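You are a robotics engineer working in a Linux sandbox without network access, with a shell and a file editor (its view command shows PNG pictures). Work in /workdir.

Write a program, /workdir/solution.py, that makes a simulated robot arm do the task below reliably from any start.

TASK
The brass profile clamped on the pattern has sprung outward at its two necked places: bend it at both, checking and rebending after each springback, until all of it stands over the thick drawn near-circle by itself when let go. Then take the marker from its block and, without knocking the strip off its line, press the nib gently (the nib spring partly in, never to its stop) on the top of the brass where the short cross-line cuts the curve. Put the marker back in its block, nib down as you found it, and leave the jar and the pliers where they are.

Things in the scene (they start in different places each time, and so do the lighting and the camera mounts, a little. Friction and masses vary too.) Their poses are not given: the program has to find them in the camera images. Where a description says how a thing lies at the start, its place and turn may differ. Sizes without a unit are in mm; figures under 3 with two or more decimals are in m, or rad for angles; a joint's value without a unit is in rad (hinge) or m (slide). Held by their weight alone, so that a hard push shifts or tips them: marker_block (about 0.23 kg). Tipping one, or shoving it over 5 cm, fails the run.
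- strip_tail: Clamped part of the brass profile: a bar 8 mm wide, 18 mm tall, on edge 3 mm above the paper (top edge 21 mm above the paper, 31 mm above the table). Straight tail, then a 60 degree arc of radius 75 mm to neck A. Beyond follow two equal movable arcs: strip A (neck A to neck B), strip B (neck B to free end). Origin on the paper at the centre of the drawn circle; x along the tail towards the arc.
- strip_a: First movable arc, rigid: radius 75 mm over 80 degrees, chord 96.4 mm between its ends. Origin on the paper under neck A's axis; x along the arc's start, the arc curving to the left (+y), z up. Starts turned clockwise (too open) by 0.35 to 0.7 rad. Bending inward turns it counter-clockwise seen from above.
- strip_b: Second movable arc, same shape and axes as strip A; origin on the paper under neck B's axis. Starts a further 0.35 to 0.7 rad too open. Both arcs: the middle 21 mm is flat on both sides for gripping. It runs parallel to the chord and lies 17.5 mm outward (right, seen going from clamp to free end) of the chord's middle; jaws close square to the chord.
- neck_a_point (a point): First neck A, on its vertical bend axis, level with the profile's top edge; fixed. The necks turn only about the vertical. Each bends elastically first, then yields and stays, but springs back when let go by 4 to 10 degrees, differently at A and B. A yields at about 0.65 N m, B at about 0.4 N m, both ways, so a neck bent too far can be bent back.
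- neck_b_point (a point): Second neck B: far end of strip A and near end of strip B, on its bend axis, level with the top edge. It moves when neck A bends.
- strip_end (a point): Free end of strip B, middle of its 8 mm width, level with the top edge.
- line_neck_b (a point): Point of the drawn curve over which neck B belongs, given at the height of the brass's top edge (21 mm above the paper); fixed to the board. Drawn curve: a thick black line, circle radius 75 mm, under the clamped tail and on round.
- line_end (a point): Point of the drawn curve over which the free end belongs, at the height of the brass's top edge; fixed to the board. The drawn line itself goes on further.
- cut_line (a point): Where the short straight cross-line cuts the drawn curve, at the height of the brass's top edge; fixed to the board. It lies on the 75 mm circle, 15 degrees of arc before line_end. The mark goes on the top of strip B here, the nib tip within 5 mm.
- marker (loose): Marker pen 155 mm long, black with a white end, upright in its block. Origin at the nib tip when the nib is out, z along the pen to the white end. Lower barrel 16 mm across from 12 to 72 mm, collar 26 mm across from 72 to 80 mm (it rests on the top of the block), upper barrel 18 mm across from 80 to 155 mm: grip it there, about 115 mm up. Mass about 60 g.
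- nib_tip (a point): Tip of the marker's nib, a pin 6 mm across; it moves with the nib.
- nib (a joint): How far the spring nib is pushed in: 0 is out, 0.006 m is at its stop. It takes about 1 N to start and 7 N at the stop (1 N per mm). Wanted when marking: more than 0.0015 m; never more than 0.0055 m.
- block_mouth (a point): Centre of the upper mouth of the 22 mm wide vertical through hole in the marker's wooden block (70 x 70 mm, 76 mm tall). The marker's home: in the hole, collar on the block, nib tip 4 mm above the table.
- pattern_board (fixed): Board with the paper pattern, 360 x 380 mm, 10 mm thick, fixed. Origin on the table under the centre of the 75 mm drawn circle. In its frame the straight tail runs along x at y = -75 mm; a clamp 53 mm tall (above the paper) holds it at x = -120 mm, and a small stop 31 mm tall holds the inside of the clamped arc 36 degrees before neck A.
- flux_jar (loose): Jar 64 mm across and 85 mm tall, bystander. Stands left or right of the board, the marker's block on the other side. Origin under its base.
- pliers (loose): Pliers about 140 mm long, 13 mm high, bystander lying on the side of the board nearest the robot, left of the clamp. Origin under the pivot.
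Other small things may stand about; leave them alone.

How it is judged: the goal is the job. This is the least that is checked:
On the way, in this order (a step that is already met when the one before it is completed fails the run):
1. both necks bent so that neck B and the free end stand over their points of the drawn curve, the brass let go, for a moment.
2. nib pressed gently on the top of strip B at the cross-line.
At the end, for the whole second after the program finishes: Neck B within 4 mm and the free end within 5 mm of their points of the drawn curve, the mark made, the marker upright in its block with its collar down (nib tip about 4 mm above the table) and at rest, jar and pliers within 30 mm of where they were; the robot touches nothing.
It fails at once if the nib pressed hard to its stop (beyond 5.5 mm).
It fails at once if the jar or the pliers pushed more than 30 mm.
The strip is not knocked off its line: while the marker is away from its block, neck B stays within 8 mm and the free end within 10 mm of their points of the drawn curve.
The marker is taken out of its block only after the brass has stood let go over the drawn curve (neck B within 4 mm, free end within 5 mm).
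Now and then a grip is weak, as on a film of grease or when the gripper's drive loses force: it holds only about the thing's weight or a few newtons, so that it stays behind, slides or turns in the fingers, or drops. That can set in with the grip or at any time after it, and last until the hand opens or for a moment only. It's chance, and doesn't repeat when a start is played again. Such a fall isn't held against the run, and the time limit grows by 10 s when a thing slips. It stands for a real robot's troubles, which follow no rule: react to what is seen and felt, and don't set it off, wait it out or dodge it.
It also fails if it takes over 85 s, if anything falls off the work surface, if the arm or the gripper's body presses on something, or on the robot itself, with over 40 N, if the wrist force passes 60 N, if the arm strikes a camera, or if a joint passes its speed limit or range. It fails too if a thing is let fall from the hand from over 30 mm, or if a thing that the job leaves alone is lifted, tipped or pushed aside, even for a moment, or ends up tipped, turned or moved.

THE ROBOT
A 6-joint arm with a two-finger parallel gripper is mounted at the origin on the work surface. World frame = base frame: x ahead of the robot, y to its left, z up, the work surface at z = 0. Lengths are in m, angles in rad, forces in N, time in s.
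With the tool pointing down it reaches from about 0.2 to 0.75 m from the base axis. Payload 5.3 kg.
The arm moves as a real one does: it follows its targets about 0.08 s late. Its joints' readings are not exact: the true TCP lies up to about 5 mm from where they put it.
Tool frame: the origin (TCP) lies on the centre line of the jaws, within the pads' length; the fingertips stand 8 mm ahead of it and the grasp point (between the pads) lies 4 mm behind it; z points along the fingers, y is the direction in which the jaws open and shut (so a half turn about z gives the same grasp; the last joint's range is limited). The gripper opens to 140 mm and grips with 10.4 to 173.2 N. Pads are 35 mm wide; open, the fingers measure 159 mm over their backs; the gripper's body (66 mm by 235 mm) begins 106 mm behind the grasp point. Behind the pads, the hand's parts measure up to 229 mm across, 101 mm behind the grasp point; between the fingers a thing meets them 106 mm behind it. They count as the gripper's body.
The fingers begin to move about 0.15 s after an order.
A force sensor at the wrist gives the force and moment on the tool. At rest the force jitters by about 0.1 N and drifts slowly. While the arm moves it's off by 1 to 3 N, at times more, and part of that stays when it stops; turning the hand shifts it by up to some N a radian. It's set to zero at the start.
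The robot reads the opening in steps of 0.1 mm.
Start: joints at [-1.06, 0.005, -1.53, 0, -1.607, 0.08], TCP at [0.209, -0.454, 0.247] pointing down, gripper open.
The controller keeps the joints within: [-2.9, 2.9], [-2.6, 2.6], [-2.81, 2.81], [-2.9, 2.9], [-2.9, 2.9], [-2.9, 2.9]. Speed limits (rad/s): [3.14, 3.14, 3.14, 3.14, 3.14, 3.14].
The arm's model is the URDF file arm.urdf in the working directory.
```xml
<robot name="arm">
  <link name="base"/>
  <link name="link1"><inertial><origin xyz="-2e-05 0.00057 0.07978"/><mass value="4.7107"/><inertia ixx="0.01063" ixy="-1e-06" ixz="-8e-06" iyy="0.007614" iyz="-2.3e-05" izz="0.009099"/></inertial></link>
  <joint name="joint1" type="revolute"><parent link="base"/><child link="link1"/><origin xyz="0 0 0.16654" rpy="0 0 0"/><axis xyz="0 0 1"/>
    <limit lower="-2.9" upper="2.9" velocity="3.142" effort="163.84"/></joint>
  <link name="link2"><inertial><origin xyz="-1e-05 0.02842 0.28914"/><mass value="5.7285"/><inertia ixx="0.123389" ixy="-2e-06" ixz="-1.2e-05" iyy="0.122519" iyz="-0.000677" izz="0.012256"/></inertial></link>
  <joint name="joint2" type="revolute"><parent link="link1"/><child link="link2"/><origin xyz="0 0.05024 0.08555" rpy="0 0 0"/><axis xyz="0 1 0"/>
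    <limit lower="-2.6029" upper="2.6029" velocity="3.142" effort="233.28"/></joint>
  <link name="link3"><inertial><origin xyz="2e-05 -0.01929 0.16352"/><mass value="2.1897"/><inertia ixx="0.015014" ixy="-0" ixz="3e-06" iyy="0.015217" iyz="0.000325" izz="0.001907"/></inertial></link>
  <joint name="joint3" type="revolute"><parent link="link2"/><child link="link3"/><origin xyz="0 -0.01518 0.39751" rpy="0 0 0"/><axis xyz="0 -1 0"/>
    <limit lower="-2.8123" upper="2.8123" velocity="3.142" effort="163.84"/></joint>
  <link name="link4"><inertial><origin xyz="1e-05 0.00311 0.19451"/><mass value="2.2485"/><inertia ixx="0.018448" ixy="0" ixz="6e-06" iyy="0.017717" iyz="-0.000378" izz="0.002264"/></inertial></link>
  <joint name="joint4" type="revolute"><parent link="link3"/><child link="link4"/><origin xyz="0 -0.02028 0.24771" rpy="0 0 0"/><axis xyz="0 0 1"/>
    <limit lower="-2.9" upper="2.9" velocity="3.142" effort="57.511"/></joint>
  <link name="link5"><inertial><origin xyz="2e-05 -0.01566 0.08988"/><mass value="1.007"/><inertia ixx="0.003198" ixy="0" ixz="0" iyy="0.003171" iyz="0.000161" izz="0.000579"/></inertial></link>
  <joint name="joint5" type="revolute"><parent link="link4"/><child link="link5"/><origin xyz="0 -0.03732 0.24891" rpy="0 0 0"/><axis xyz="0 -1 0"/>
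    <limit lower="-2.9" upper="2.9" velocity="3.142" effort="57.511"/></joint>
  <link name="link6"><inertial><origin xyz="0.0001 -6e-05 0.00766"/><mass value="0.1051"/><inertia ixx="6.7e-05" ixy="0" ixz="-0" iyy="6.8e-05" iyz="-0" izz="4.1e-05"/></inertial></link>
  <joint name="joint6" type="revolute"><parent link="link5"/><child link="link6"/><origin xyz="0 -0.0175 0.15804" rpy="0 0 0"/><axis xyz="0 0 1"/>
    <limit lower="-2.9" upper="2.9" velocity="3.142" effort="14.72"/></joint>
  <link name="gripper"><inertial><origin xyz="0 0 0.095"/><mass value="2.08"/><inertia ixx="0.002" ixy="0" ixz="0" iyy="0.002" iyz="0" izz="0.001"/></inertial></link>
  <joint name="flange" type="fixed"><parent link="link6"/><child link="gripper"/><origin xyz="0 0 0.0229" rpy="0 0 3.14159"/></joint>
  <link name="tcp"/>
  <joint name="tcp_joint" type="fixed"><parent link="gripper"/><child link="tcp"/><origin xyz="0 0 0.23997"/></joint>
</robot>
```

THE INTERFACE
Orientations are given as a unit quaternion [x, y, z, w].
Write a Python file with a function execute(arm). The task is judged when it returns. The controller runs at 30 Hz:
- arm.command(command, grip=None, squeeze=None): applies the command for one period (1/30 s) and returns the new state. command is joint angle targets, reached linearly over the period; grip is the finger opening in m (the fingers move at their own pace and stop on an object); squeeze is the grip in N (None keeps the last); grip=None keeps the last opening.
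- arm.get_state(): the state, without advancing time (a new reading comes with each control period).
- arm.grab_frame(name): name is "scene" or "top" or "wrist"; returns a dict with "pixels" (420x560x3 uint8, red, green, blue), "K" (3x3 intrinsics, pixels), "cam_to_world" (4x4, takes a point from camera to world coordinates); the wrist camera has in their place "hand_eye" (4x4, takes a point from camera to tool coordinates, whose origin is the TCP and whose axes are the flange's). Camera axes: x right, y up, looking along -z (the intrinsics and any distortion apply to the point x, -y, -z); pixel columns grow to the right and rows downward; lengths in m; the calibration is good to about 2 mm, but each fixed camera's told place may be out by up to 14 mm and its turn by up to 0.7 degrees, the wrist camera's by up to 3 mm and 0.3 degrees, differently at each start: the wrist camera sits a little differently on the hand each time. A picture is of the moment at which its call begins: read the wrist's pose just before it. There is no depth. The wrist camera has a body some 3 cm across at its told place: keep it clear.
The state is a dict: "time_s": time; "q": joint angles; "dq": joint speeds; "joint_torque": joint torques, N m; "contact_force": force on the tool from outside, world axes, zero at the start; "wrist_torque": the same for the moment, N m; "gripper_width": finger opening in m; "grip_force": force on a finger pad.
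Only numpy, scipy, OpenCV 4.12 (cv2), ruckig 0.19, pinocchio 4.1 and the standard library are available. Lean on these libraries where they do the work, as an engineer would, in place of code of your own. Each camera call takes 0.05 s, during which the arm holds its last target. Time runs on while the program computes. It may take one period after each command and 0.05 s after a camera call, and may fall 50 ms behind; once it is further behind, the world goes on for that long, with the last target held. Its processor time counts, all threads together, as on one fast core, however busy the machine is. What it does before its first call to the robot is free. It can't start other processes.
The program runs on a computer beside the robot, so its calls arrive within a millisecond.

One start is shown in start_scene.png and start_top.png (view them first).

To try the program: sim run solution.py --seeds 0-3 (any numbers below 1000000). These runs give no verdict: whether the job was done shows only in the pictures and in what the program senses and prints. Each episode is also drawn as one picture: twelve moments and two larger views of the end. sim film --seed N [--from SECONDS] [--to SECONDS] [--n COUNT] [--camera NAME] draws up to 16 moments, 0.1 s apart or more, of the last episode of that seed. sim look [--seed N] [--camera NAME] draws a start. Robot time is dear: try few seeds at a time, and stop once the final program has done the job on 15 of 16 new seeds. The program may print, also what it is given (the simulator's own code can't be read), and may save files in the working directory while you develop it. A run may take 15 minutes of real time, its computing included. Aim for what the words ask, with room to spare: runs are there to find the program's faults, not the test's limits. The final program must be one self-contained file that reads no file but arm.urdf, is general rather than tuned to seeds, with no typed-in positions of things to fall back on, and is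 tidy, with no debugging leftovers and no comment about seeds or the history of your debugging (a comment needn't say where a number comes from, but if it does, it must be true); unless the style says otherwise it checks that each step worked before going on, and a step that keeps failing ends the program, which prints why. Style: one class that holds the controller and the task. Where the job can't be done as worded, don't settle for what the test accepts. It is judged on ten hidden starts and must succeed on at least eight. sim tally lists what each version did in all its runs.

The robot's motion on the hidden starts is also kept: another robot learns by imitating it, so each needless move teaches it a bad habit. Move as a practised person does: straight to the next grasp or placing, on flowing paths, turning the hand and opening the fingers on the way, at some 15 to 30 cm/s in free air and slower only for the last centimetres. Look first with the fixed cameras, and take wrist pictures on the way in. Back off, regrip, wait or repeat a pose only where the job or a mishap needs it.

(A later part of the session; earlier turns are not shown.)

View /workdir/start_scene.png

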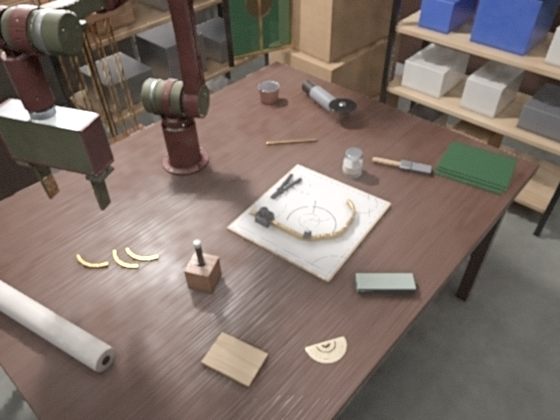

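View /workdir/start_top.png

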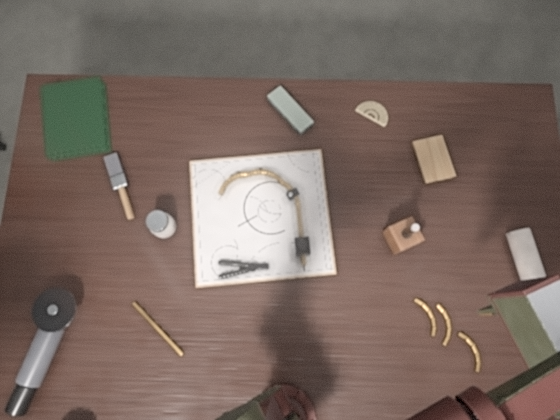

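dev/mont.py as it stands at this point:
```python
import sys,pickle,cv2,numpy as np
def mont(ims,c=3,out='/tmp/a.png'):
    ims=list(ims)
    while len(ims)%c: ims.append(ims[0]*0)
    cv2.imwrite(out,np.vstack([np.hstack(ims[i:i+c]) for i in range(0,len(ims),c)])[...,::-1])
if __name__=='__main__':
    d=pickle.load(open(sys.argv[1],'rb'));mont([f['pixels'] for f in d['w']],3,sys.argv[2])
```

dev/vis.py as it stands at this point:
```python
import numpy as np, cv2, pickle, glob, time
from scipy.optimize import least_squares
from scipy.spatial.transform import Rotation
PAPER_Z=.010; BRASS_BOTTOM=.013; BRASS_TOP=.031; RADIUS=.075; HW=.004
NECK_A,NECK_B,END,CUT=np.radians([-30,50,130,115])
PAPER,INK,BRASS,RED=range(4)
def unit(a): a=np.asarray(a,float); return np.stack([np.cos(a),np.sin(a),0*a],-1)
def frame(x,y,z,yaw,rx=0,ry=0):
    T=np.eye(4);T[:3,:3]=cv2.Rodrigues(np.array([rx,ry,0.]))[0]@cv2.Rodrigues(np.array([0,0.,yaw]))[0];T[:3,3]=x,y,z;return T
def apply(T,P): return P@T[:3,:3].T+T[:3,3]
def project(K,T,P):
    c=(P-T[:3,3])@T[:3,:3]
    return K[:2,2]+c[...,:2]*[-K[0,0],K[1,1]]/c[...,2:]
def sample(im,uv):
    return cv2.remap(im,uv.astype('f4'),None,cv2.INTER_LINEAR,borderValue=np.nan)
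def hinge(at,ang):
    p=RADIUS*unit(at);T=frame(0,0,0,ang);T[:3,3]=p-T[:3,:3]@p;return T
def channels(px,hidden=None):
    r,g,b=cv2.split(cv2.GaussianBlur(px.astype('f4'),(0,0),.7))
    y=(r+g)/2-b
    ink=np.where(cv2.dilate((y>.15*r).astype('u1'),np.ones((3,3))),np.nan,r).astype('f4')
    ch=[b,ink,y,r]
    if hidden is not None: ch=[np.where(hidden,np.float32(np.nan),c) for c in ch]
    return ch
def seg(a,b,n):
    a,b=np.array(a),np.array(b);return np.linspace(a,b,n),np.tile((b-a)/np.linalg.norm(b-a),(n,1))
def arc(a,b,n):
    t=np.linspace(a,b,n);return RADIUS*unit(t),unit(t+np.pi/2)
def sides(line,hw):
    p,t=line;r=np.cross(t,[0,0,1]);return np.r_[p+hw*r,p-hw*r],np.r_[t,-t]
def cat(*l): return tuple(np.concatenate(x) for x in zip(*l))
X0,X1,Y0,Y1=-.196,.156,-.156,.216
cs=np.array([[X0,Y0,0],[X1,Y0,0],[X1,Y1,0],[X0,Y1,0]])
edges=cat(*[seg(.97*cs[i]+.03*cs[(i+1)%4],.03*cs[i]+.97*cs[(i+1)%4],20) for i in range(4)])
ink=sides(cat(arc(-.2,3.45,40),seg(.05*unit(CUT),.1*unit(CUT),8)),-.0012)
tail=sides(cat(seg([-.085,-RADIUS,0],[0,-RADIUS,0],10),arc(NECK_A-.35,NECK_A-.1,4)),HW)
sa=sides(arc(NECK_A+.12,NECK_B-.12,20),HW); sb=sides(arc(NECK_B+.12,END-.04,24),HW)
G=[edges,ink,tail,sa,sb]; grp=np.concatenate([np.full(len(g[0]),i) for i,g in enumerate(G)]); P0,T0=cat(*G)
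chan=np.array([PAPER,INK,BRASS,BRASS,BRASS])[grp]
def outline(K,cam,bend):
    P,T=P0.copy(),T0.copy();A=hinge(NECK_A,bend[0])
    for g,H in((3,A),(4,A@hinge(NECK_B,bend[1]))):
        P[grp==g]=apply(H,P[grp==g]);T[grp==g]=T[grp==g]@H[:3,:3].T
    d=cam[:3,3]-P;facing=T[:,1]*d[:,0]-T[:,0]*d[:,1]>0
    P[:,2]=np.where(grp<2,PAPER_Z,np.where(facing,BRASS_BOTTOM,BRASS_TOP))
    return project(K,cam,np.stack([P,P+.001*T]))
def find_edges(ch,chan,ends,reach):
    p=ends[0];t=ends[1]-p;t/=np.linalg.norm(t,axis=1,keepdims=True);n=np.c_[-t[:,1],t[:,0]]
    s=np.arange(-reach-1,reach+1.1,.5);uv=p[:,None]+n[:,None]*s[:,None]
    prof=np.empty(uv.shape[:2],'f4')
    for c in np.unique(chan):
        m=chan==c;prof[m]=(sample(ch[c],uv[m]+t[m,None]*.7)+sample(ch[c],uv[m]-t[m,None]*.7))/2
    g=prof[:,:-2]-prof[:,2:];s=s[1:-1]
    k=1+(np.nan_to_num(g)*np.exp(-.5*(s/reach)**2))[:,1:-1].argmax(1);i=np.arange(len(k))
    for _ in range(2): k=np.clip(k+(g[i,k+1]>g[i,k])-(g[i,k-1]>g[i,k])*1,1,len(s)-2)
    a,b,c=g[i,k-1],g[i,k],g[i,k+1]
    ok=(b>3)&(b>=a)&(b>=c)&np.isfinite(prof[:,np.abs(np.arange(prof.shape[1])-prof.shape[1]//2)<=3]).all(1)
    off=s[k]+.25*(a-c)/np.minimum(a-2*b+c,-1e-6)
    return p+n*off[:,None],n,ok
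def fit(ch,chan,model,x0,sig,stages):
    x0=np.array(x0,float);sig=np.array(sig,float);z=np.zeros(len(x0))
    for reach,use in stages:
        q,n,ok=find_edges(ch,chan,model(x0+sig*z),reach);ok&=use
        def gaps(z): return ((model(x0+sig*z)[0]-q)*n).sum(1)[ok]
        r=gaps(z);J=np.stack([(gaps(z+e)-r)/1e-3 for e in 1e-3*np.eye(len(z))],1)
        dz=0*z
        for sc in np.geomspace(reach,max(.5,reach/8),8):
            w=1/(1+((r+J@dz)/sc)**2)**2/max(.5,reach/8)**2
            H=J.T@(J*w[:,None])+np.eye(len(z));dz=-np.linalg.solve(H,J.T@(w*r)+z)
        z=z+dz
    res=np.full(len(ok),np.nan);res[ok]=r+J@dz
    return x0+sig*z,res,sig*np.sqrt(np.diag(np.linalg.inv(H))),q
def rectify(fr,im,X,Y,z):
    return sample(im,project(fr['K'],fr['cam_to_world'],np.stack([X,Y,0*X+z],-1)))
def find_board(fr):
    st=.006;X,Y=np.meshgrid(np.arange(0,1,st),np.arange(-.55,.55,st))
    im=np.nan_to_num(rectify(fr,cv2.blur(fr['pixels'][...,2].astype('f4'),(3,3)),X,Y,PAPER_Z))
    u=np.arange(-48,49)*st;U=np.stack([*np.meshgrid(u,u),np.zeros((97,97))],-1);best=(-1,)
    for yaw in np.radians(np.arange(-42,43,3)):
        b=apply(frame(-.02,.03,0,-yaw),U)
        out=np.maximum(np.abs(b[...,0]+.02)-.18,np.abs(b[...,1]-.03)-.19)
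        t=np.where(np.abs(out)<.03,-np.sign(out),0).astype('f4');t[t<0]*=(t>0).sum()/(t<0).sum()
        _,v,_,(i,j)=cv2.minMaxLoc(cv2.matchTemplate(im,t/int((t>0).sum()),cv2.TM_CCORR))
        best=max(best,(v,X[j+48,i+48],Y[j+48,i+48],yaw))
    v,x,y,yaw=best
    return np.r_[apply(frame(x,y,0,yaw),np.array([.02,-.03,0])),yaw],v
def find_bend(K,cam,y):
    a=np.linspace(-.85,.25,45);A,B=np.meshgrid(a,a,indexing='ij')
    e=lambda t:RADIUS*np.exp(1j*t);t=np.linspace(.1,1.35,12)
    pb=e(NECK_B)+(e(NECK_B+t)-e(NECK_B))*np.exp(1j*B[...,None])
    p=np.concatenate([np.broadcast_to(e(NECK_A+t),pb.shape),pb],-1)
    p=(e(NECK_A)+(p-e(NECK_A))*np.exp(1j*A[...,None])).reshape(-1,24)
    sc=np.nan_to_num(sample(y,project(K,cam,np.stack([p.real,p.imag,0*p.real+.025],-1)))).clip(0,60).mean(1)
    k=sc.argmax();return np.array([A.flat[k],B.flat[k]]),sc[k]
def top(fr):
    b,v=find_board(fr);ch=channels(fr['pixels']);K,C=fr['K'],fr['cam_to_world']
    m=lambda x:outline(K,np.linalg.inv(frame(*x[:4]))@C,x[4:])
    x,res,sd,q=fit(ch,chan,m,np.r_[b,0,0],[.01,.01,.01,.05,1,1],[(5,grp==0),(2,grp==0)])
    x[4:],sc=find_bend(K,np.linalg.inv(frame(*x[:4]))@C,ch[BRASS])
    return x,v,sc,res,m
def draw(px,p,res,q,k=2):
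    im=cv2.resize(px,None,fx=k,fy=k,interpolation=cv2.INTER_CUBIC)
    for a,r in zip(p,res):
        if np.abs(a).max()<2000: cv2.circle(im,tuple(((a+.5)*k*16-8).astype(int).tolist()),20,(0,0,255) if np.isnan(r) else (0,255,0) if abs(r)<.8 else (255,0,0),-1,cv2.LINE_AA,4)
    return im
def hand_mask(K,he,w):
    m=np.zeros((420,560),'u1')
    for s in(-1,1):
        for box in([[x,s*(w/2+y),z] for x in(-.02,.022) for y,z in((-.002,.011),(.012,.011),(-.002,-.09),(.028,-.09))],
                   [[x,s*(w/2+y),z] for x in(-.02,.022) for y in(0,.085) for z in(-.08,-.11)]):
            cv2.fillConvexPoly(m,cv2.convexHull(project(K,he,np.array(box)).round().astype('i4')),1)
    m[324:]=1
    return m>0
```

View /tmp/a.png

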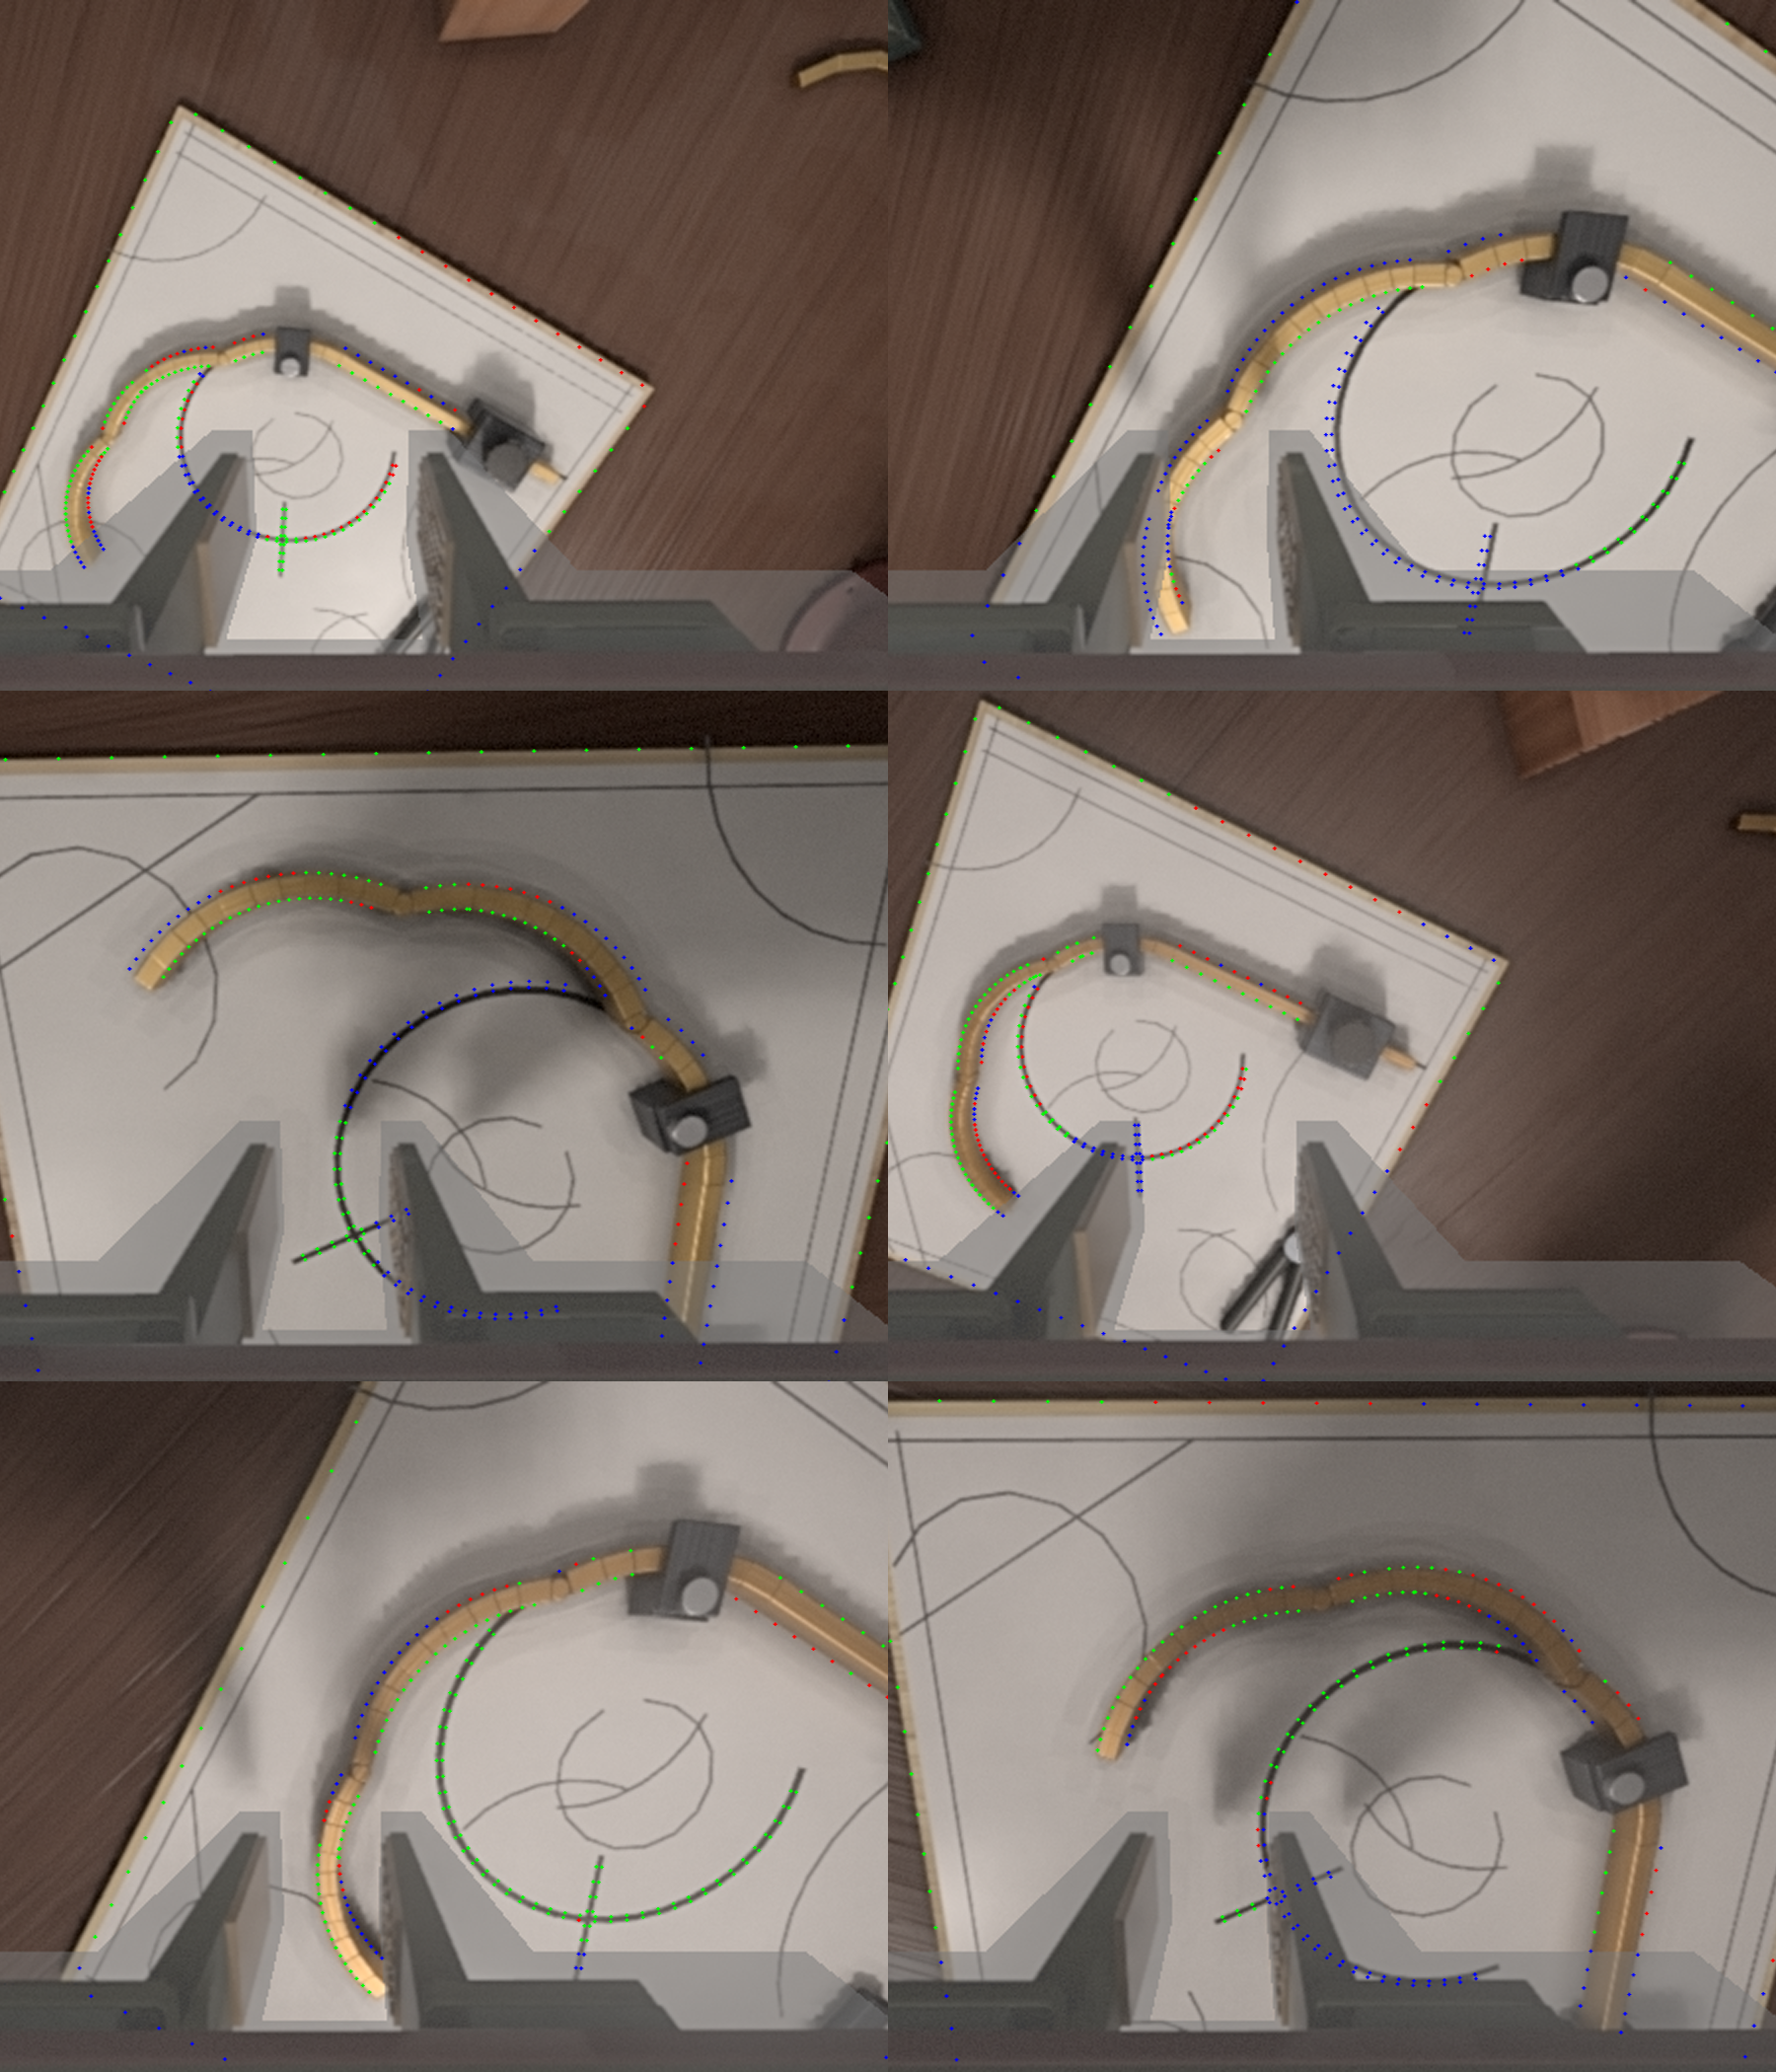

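```bash
cd /workdir/dev; sed -i "s|X0,X1,Y0,Y1=.*|X0,X1,Y0,Y1=-.2,.16,-.16,.22|; s|chan=np.array(\[PAPER,|chan=np.array([RED,|" vis.py
python3 - <<'E'
s=open('vis.py').read()
s=s.replace("""for y,z in((-.002,.011),(.012,.011),(-.002,-.09),(.028,-.09))]""","""for y,z in((-.002,.011),(.011,.011),(-.002,-.09),(.022,-.09))]""").replace("for x in(-.02,.022)","for x in(-.02,.017)").replace("z in(-.08,-.11)","z in(-.085,-.11)")
open('vis.py','w').write(s)
E
python3 -W ignore t1.py
```

```text
[ 0.4798 -0.0099  0.0071  0.0586 -0.375  -0.525 ] 107 36 80 0.196
[ 0.5825  0.0135  0.017  -0.0549 -0.55   -0.625 ] 113 40 79 0.201
[ 0.5368 -0.0199 -0.0026 -0.1824 -0.375  -0.475 ] 116 37 78 0.193
[ 0.5677  0.0551 -0.0071 -0.0665 -0.575  -0.45  ] 106 38 80 0.203
[ 0.4802 -0.0155  0.0049 -0.1183 -0.45   -0.675 ] 113 44 80 0.19
[ 0.525   0.0351  0.0015  0.0581 -0.7    -0.575 ] 99 31 80 0.205
[ 0.4901 -0.0252  0.0079  0.0311 -0.65   -0.5   ] 123 35 80 0.207
[ 0.5795 -0.0093  0.0085  0.1982 -0.575  -0.7   ] 119 37 80 0.204
[ 0.522  -0.0603 -0.     -0.2922 -0.525  -0.4   ] 108 39 80 0.205
[ 0.4733 -0.0504  0.0004 -0.2055 -0.4    -0.7   ] 109 38 80 0.189
[ 0.5506 -0.0034  0.0021 -0.2729 -0.45   -0.45  ] 107 35 79 0.181
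[ 0.5725  0.0577  0.0117 -0.0245 -0.375  -0.675 ] 101 33 79 0.19
[ 0.6087  0.0401  0.0027  0.3301 -0.575  -0.55  ] 103 43 80 0.182
[ 0.5608 -0.0273  0.0009 -0.3236 -0.575  -0.375 ] 106 38 80 0.185
[ 0.5441 -0.0406 -0.0049 -0.0639 -0.425  -0.5   ] 96 33 80 0.184
[ 0.5807  0.0419  0.0044  0.0712 -0.55   -0.375 ] 115 42 80 0.184
[ 0.4943 -0.0001 -0.0018 -0.1743 -0.45   -0.6   ] 105 34 80 0.245
[ 0.5793  0.0079 -0.0044 -0.1193 -0.675  -0.575 ] 111 38 80 0.189
[ 0.5234  0.0451  0.0185 -0.1052 -0.575  -0.65  ] 106 44 80 0.219
[ 0.5047 -0.0424  0.0135  0.007  -0.5    -0.375 ] 113 33 80 0.221
[ 0.5074  0.014   0.0086 -0.1385 -0.625  -0.675 ]
[496.2762  18.0751  -2.3219] [ -7.0925  -0.0536   0.3524 -36.4816 -38.1393] [49, 63, 14, 30, 32] 0.22 [-0.11  0.02 -0.    0.14] [0.45 0.12 0.05 0.33] 0.041
[497.3704  17.427   -2.7043] [ -7.017   -0.1357   0.1837 -36.3664 -38.5253] [58, 76, 23, 40, 29] 0.2 [ 0.03 -0.08  0.16  0.02] [0.4  0.35 0.05 0.16] 0.034
[496.8757  15.6814  -1.7865] [ -7.0886  -0.6444   0.2875 -34.7651 -42.5867] [28, 96, 14, 20, 26] 0.28 [ 0.08 -0.13   nan  0.07] [0.31 0.06 0.66 0.19] 0.033
[496.8408  16.0393  -1.9534] [ -7.1167  -0.592    0.1752 -36.2368 -40.1137] [16, 86, 11, 17, 10] 0.23 [ 0.43 -0.09   nan   nan] [ 0.23  0.06  0.48 -0.15] 0.027
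[496.4948  14.6319  -3.1857] [ -7.0893  -0.4902  -0.1755 -36.5249 -38.2742] [37, 31, 10, 26, 32] 0.19 [ 0.25 -0.07  0.16   nan] [0.23 0.11 0.14 0.15] 0.03
[496.5773  14.5374  -3.3298] [ -7.0866  -0.5147  -0.1696 -36.4582 -38.3833] [39, 10, 10, 27, 31] 0.17 [ 0.06 -0.   -0.09   nan] [0.12 0.27 0.16 0.17] 0.029
[497.0626  14.0431  -2.9042] [ -7.0704  -0.5744  -0.2081 -36.5658 -38.3235] [51, 88, 9, 24, 46] 0.24 [ 0.05 -0.07  0.     nan] [0.26 0.28 0.26 0.36] 0.029
[497.7364  14.4431  -2.688 ] [ -7.0307  -0.4953  -0.2162 -36.555  -38.0533] [64, 89, 12, 31, 48] 0.15 [ 0.04 -0.01 -0.04 -0.08] [0.44 0.28 0.13 0.16] 0.038
[ 0.4808  0.0632 -0.0003  0.324  -0.45   -0.5   ]
[491.2457  49.1886  -3.6455] [ 18.9006  -0.2491  -0.172  -26.0182 -28.9398] [55, 69, 18, 26, 25] 0.19 [-0.02  0.05 -0.13  0.  ] [0.44 0.04 0.03 0.24] 0.045
[490.4589  48.6962  -3.567 ] [ 18.9117  -0.2257  -0.0383 -26.4224 -28.3267] [60, 91, 18, 39, 30] 0.23 [ 0.06 -0.04  0.13 -0.04] [0.42 0.01 0.03 0.23] 0.03
[490.5     47.6011  -2.7621] [ 18.8892  -0.5232  -0.1493 -26.622  -27.9004] [26, 95, 15, 21, 30] 0.21 [ 0.08 -0.05  0.98  0.04] [0.25 0.02 0.38 0.16] 0.029
[490.3617  47.9638  -3.039 ] [ 18.8611  -0.1136  -0.2095 -26.6165 -28.023 ] [15, 96, 16, 21, 27] 0.26 [  nan -0.02   nan   nan] [0.26 0.69 0.12 0.23] 0.03
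[488.0689  47.4137  -3.4444] [ 18.8934  -0.1874  -0.3791 -26.5392 -28.3881] [33, 49, 12, 26, 38] 0.23 [ 0.71 -0.02  0.02   nan] [0.22 0.3  0.17 0.38] 0.03
[487.9757  47.4776  -3.4852] [ 18.8768  -0.1521  -0.3457 -26.5321 -28.4089] [33, 59, 11, 26, 37] 0.26 [ 0.7  -0.05 -0.03   nan] [0.24 0.27 0.27 0.37] 0.027
[488.2913  47.0095  -3.4828] [ 18.9211  -0.2313  -0.4586 -26.5083 -28.5491] [51, 80, 11, 24, 35] 0.22 [ 0.03 -0.05  0.02   nan] [0.26 0.6  0.26 0.34] 0.034
[488.7735  47.9239  -3.5736] [ 18.9395  -0.1154  -0.3829 -26.4917 -28.0207] [65, 79, 13, 30, 48] 0.17 [ 0.03  0.01 -0.02  0.03] [ 0.46 -0.04  0.19  0.17] 0.029
```

```bash
cd /workdir/dev; cat > t2.py <<'E'
from vis import *; from mont import mont
np.set_printoptions(precision=1,suppress=True,linewidth=200)
ims=[]
for f in sorted(glob.glob('../data/survey*')):
    d=pickle.load(open(f,'rb'));x,*_=top(d['top']);b,bend=x[:4],x[4:]
    for k,w in enumerate(d['w'][1:9]):
        K,he,T=w['K'],w['hand_eye'],w['T'];hm=hand_mask(K,he,w['state']['gripper_width']);ch=channels(w['pixels'],hm)
        def m(x):
            piv=frame(*T[:3,3],0)
            return outline(K,np.linalg.inv(frame(*x[:4]))@frame(*T[:3,3],0,x[4],x[5])@np.linalg.inv(piv)@T@he,x[6:])
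        x,res,sd,q=fit(ch,chan,m,np.r_[b,0,0,bend],[.01,.01,.005,.02,.007,.007,.1,.1],[(30,grp==0)]*(k==0)+[(10,grp!=1),(4,True),(2,grp<2),(4,grp!=2)])
        b,bend=x[:4],x[6:]
        if k in(3,4):
          q,n,ok=find_edges(ch,chan,m(x),4);r=np.where(ok,((m(x)[0]-q)*n).sum(1),np.nan)
          for g in(2,3,4): print(g,r[grp==g].reshape(2,-1))
          im=draw(w['pixels'],m(x)[0],res,q,4)
          y=cv2.resize(np.nan_to_num(ch[BRASS]*3).clip(0,255).astype('u1'),None,fx=4,fy=4)
          if len(ims)<4: ims+=[im[330:1130,600:2000],np.dstack([y]*3)[330:1130,600:2000]]
mont(ims[:3],1)
E
python3 -W ignore t2.py
```

View /tmp/a.png

```text
2 [[ nan  nan  nan  0.2  0.2  0.4  0.3  0.2  0.1  0.   2.5  3.1  3.5  nan]
 [ nan  nan  nan  nan  nan  nan  2.1  nan  nan  nan -0.3 -0.   0.2  0.1]]
3 [[ 1.8  1.9  2.2  2.5  2.7  2.7  nan  3.   3.4  3.1  nan  3.1  nan  2.9  nan  nan  2.3  nan  2.   1.9]
 [-0.2 -0.4 -0.2 -0.  -0.  -0.1  0.   0.   0.2  0.4  0.1  0.3  0.3  0.2  0.4  0.5  0.4  0.2  0.6  0.4]]
4 [[ nan  nan  nan  nan  3.2  2.7  2.4  nan  nan  nan  nan  nan  nan  nan  nan  nan  nan  nan  nan  nan  nan  nan  1.1  1.2]
 [-0.2  0.  -0.  -0.1 -0.3 -0.2 -0.1 -0.3  0.2 -0.3  nan  nan  nan  nan  nan  nan  nan  nan  1.5  2.4  nan  nan  1.3  0.4]]
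2 [[ nan  nan  nan  nan -0.1  0.1 -0.3  0.1 -0.3 -0.4  0.   0.2  0.1 -0.3]
 [ nan  nan  nan  1.   1.2  1.7  1.6  1.2  1.5  1.3  2.1  nan  nan  2.1]]
3 [[-0.2 -0.1  0.3  0.1  0.3 -0.1 -0.3  0.   0.5  0.3  0.2 -0.  -0.1  0.1 -0.2  0.3  0.1  0.1  0.   0.2]
 [ nan  nan  nan  nan  nan  nan  nan  nan  nan  2.3  1.9  1.5  1.2  1.2  0.6  0.5  0.1  0.1  0.2  0.2]]
4 [[ 0.2  0.1  0.1  0.5  0.1  0.4  0.3  0.2  0.5  0.4  0.2  0.1  0.   0.1  0.3  0.4  0.2  0.4  0.1 -0.3 -0.3 -0.3  0.1 -0.1]
 [ 0.1  0.2  0.4  0.2  0.6  0.4  0.5  0.6  1.   1.   1.1  1.4  1.4  1.4  1.7  1.9  2.2  2.6  2.7  3.1  2.6  nan  3.6  nan]]
2 [[nan nan nan nan 0.4 0.8 0.2 0.2 0.1 0.1 0.6 1.  1.7 2.9]
 [nan 0.9 1.1 0.5 0.7 0.7 1.1 0.7 0.7 0.8 0.4 0.4 0.3 0.2]]
3 [[ 0.7  1.2  1.5  1.8  2.   2.1  2.3  2.8  2.8  2.8  2.7  2.8  2.9  3.   2.6  2.7  2.6  2.6  2.5  2. ]
 [-0.1 -0.3 -0.   0.1 -0.1  0.  -0.  -0.1  0.1  0.2  0.1  0.1  0.2  0.3  0.2  0.1  0.2  0.1  0.5  0.7]]
4 [[ nan  3.2  2.7  2.1  1.8  1.2  0.7  0.4  0.8  0.6  0.3  0.2  0.1  0.3  0.4  0.3  0.2 -0.  -0.1 -0.3 -0.3 -0.5 -0.1 -0.2]
 [ 0.4  0.1 -0.1 -0.2 -0.  -0.   0.   0.3 -0.4  0.4  0.7  1.1  1.5  1.8  2.5  2.9  nan  nan  nan  nan  nan  nan  nan  nan]]
2 [[ nan  nan  nan  0.   0.3 -0.1  0.  -0.3 -0.3 -0.3 -0.3 -0.  -0.2 -0. ]
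 [ nan  nan  1.4  1.1  1.4  1.1  1.5  1.5  1.4  1.5  nan  nan  nan  2.9]]
3 [[-0.3 -0.2  0.2 -0.3 -0.1  0.3 -0.1  0.2  0.1  0.2 -0.1 -0.1  0.2  0.1  0.1  0.  -0.3 -0.3  0.2  1. ]
 [ nan  nan  nan  nan  nan  nan  nan  3.   2.7  2.4  2.1  1.6  1.2  0.7  0.6  0.6  0.4  0.2  0.3  0.5]]
4 [[ 0.6  0.3  0.5  0.5 -0.   0.4  0.3  0.5  0.6  0.4  0.3  0.2  0.3  0.5  0.3  0.6  0.6  0.3  0.2  0.3 -0.   0.  -0.2 -0. ]
 [ 0.4  0.2  0.4  0.3  0.2  0.2  0.3  0.8  0.3  0.6  0.5  0.3  0.7  0.3  0.4  0.8  1.   1.5  1.4  1.8  2.   2.1  2.5  2.9]]
```

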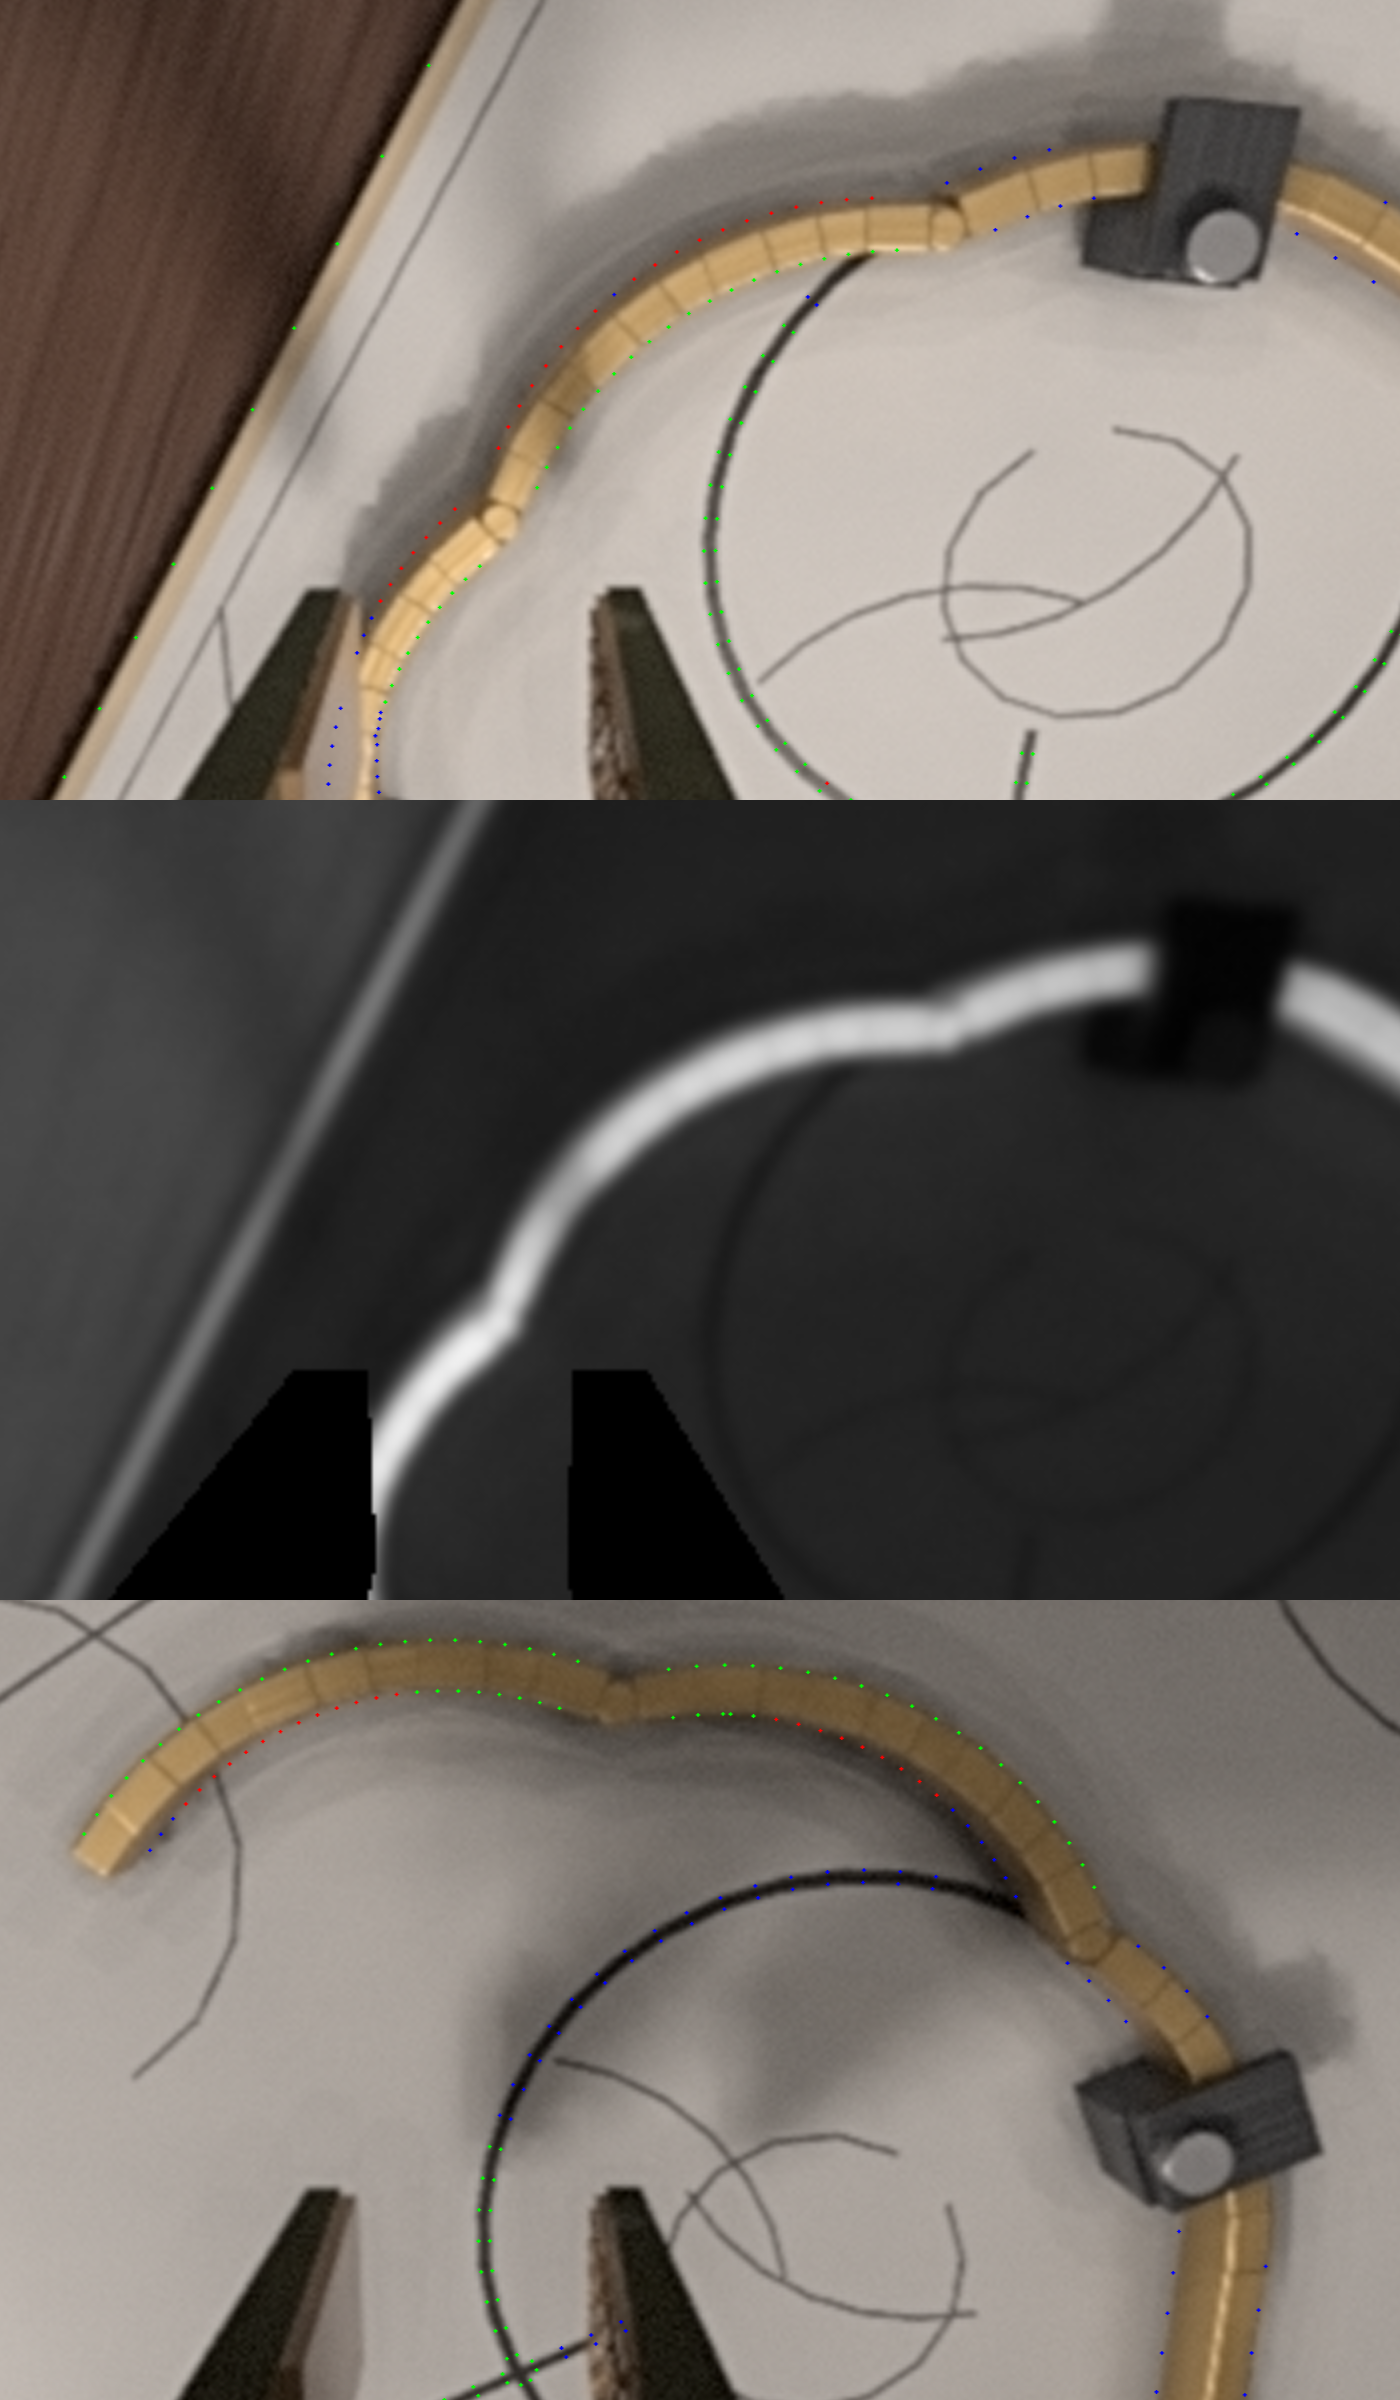

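```bash
cd /workdir/dev; python3 - <<'E'
s=open('vis.py').read()
s=s.replace("y=(r+g)/2-b\n","y=(r+g)/2;sb,sy=b[::8,::8],y[::8,::8];wh=sb>=np.percentile(sb,90);y=y-b*np.float32(np.median(sy[wh]/sb[wh]))\n").replace("y>.15*r","y>18").replace("HW=.004","HW=.00385")
s=s.replace("""    d=cam[:3,3]-P;facing=T[:,1]*d[:,0]-T[:,0]*d[:,1]>0
    P[:,2]=np.where(grp<2,PAPER_Z,np.where(facing,BRASS_BOTTOM,BRASS_TOP))
""","""    d=cam[:3,3]-P;outline.ok=(grp<2)|((T[:,1]*d[:,0]-T[:,0]*d[:,1])/d[:,2]<.02)
    P[:,2]=np.where(grp<2,PAPER_Z,BRASS_TOP)
""").replace("ok&=use","ok&=use&outline.ok")
open('vis.py','w').write(s)
E
cat > t3.py <<'E'
from vis import *
np.set_printoptions(precision=2,suppress=True,linewidth=200)
for f in sorted(glob.glob('../data/survey*')):
    d=pickle.load(open(f,'rb'));x,*_=top(d['top']);b,bend=x[:4],x[4:];A=[];B=[]
    for k,w in enumerate(d['w'][1:9]):
        K,he,T=w['K'],w['hand_eye'],w['T'];hm=hand_mask(K,he,w['state']['gripper_width']);ch=channels(w['pixels'],hm)
        def m(x):
            piv=frame(*T[:3,3],0)
            return outline(K,np.linalg.inv(frame(*x[:4]))@frame(*T[:3,3],0,x[4],x[5])@np.linalg.inv(piv)@T@he,x[6:])
        x,res,sd,q=fit(ch,chan,m,np.r_[b,0,0,bend],[.01,.01,.005,.02,.007,.007,.1,.1],[(30,grp==0)]*(k==0)+[(10,grp!=1),(4,True),(2,True)])
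        b,bend=x[:4],x[6:]
        print(x[:3]*1e3,np.degrees(x[3:]),[int((abs(res[grp==g])<.8).sum()) for g in range(5)],np.nanmedian(abs(res)).round(2),np.array([np.nanmedian(res[grp==g]) for g in range(5)]),np.degrees(sd[6:]))
        if k in(2,3,4,5,6):A.append(np.c_[np.eye(2),T[:2,:2]]);B.append(b[:2])
    s,r,*_=np.linalg.lstsq(np.vstack(A),np.concatenate(B));print('board',s[:2]*1e3,'camera err (tool)',-s[2:]*1e3,np.sqrt(r)*1e3)
    rows=np.arange(234,300,8);W=[];L=[];R=[];tips=[]
    for w in d['w'][4:9]:
        im=cv2.GaussianBlur(w['pixels'][...,0].astype('f4'),(0,0),.7);wd=w['state']['gripper_width'];W.append(wd)
        def edge(prof,sg):
            g=sg*np.gradient(prof);k=g[1:-1].argmax()+1;return k+.5*(g[k-1]-g[k+1])/(g[k-1]-2*g[k]+g[k+1])
        l=[];r=[]
        for row in rows:
            u=(row-230)/75;dep=.221-.09*u/(.59+.41*u);c=278.7-320.6*.0084/dep;h=320.6*(wd/2+.0086+.008*u/(.59+.41*u))/dep
            a=int(c-h)-8;l.append(a+edge(im[row,a:a+17],-1));a=int(c+h)-8;r.append(a+edge(im[row,a:a+17],1))
        L.append(l);R.append(r)
        tips.append([222+edge(im[222:238,int(round(c))],-1) for c in (l[0]+5,r[0]-5)])
    W,L,R=map(np.array,(W,L,R));print(W,np.array(tips).T)
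    for i,row in enumerate(rows):
        sl,ic=np.polyfit(W,R[:,i]-L[:,i],1);dep=K[0,0]/sl
        c=np.array([((L+R)[:,i].mean()/2-K[0,2])/K[0,0],-(row-K[1,2])/K[0,0],-1])*dep
        print(row,apply(he,c)*1e3,ic/sl/2*1e3,np.std(R[:,i]-L[:,i]-sl*W-ic).round(2))
E
python3 -W ignore t3.py
```

```text
[496.5   18.02  -2.33] [ -7.09  -0.06   0.31 -36.62 -38.13] [49, 66, 14, 21, 25] 0.19 [-0.    0.43 -0.2  -0.13 -0.04] [0.17 0.41]
[497.67  16.92  -2.9 ] [ -7.04  -0.23   0.11 -36.47 -38.46] [58, 76, 13, 26, 22] 0.24 [ 0.    0.38 -0.37 -0.31 -0.29] [0.19 0.47]
[496.73  15.64  -1.56] [ -7.07  -0.65   0.35 -36.45 -38.17] [28, 96, 13, 19, 14] 0.19 [-0.05  0.29 -0.13 -0.04 -0.  ] [0.14 0.35]
[496.8   16.27  -1.79] [ -7.11  -0.21   0.25 -36.43 -38.21] [14, 89, 10, 19, 13] 0.2 [-0.01  0.24 -0.02  0.06 -0.1 ] [0.14 0.33]
[496.61  14.58  -2.89] [ -7.09  -0.46  -0.29 -36.44 -38.73] [31, 63, 10, 25, 32] 0.17 [ 0.03  0.18 -0.06 -0.19 -0.08] [0.09 0.17]
[496.67  14.16  -3.12] [ -7.06  -0.64  -0.25 -36.39 -38.87] [39, 33, 10, 25, 31] 0.17 [ 0.02  0.22 -0.32 -0.18 -0.16] [0.09 0.19]
[497.43  13.72  -2.7 ] [ -7.05  -0.65  -0.33 -36.55 -38.39] [51, 88, 9, 23, 35] 0.15 [ 0.02  0.28 -0.04 -0.1  -0.15] [0.11 0.23]
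[497.84  13.72  -2.42] [ -7.02  -0.62  -0.23 -36.58 -38.05] [64, 90, 11, 24, 39] 0.19 [ 0.02  0.4  -0.09 -0.15 -0.3 ] [0.15 0.32]
board [498.26  15.17] camera err (tool) [ 1.33 -1.09] [0.66]
[0.04 0.04 0.01 0.06 0.06] [[229.21 229.2  229.15 229.31 229.35]
 [228.84 228.86 228.83 228.9  228.97]]
234 [15.41  0.83 -1.67] 9.280781614786429 0.04
242 [ 15.33   0.88 -14.81] 10.18180411108162 0.14
250 [ 15.65   0.99 -27.32] 10.912668857906604 0.16
258 [ 15.44   0.95 -37.4 ] 11.797501418078944 0.46
266 [ 10.09   0.98 -36.59] 14.864692965860296 1.04
274 [ 15.44   1.23 -55.44] 12.846983332681656 0.15
282 [ 15.85   1.33 -63.89] 13.230595783745832 0.26
290 [ 26.37   0.53 -88.07] 10.835931683310982 6.1
298 [ 25.17   0.44 -91.81] 11.739403336369831 3.34
[491.6   49.33  -3.49] [ 18.91  -0.23  -0.25 -26.26 -28.73] [55, 70, 16, 22, 24] 0.18 [ 0.01  0.42 -0.14 -0.1   0.02] [0.17 0.32]
[491.    48.21  -3.66] [ 18.9   -0.31  -0.15 -26.43 -28.68] [60, 90, 18, 33, 25] 0.25 [-0.01  0.4  -0.27 -0.22  0.02] [0.15 0.31]
[490.52  47.26  -2.42] [ 18.89  -0.62  -0.13 -26.48 -28.55] [25, 94, 15, 20, 28] 0.21 [ 0.01  0.27 -0.2   0.03 -0.13] [0.13 0.28]
[490.28  47.95  -2.88] [ 18.86  -0.13  -0.13 -26.43 -28.65] [15, 96, 11, 18, 27] 0.2 [ 0.05  0.25 -0.02  0.05 -0.08] [0.13 0.26]
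[488.31  47.4   -3.21] [ 18.91  -0.14  -0.5  -26.44 -28.75] [31, 53, 11, 26, 39] 0.16 [ 0.04  0.2  -0.1  -0.17 -0.07] [0.1  0.19]
[488.24  47.32  -3.22] [ 18.91  -0.17  -0.45 -26.52 -28.64] [31, 62, 11, 26, 40] 0.17 [ 0.02  0.2   0.03 -0.16 -0.07] [0.1 0.2]
[488.56  46.64  -3.16] [ 18.94  -0.32  -0.52 -26.5  -28.56] [51, 80, 11, 25, 35] 0.16 [ 0.03  0.31 -0.11 -0.04 -0.11] [0.11 0.2 ]
[488.98  46.63  -3.04] [ 18.96  -0.35  -0.41 -26.55 -28.12] [65, 84, 13, 25, 37] 0.21 [ 0.03  0.44 -0.07 -0.19 -0.15] [0.15 0.29]
board [489.8   45.88] camera err (tool) [0.77 1.71] [0.79]
[0.04 0.04 0.01 0.06 0.06] [[228.46 228.38 228.26 228.58 228.04]
 [228.08 228.02 228.07 228.04 228.1 ]]
234 [15.91 -1.96 -2.92] 9.341346252448863 0.05
242 [ 15.91  -1.94 -16.16] 10.257093988142318 0.08
250 [ 16.12  -1.91 -28.34] 10.967713371864361 0.12
258 [ 15.84  -1.88 -38.23] 11.815315180518148 0.06
266 [ 15.7   -1.91 -47.39] 12.485083128721435 0.16
274 [ 16.01  -1.85 -56.46] 12.981944805627924 0.28
282 [ 16.53  -1.84 -65.07] 13.236762236120573 0.23
290 [ 21.63  -0.64 -80.35] 11.986262340916143 5.39
298 [ 18.08  -1.21 -80.84] 13.862741944541515 4.3
```

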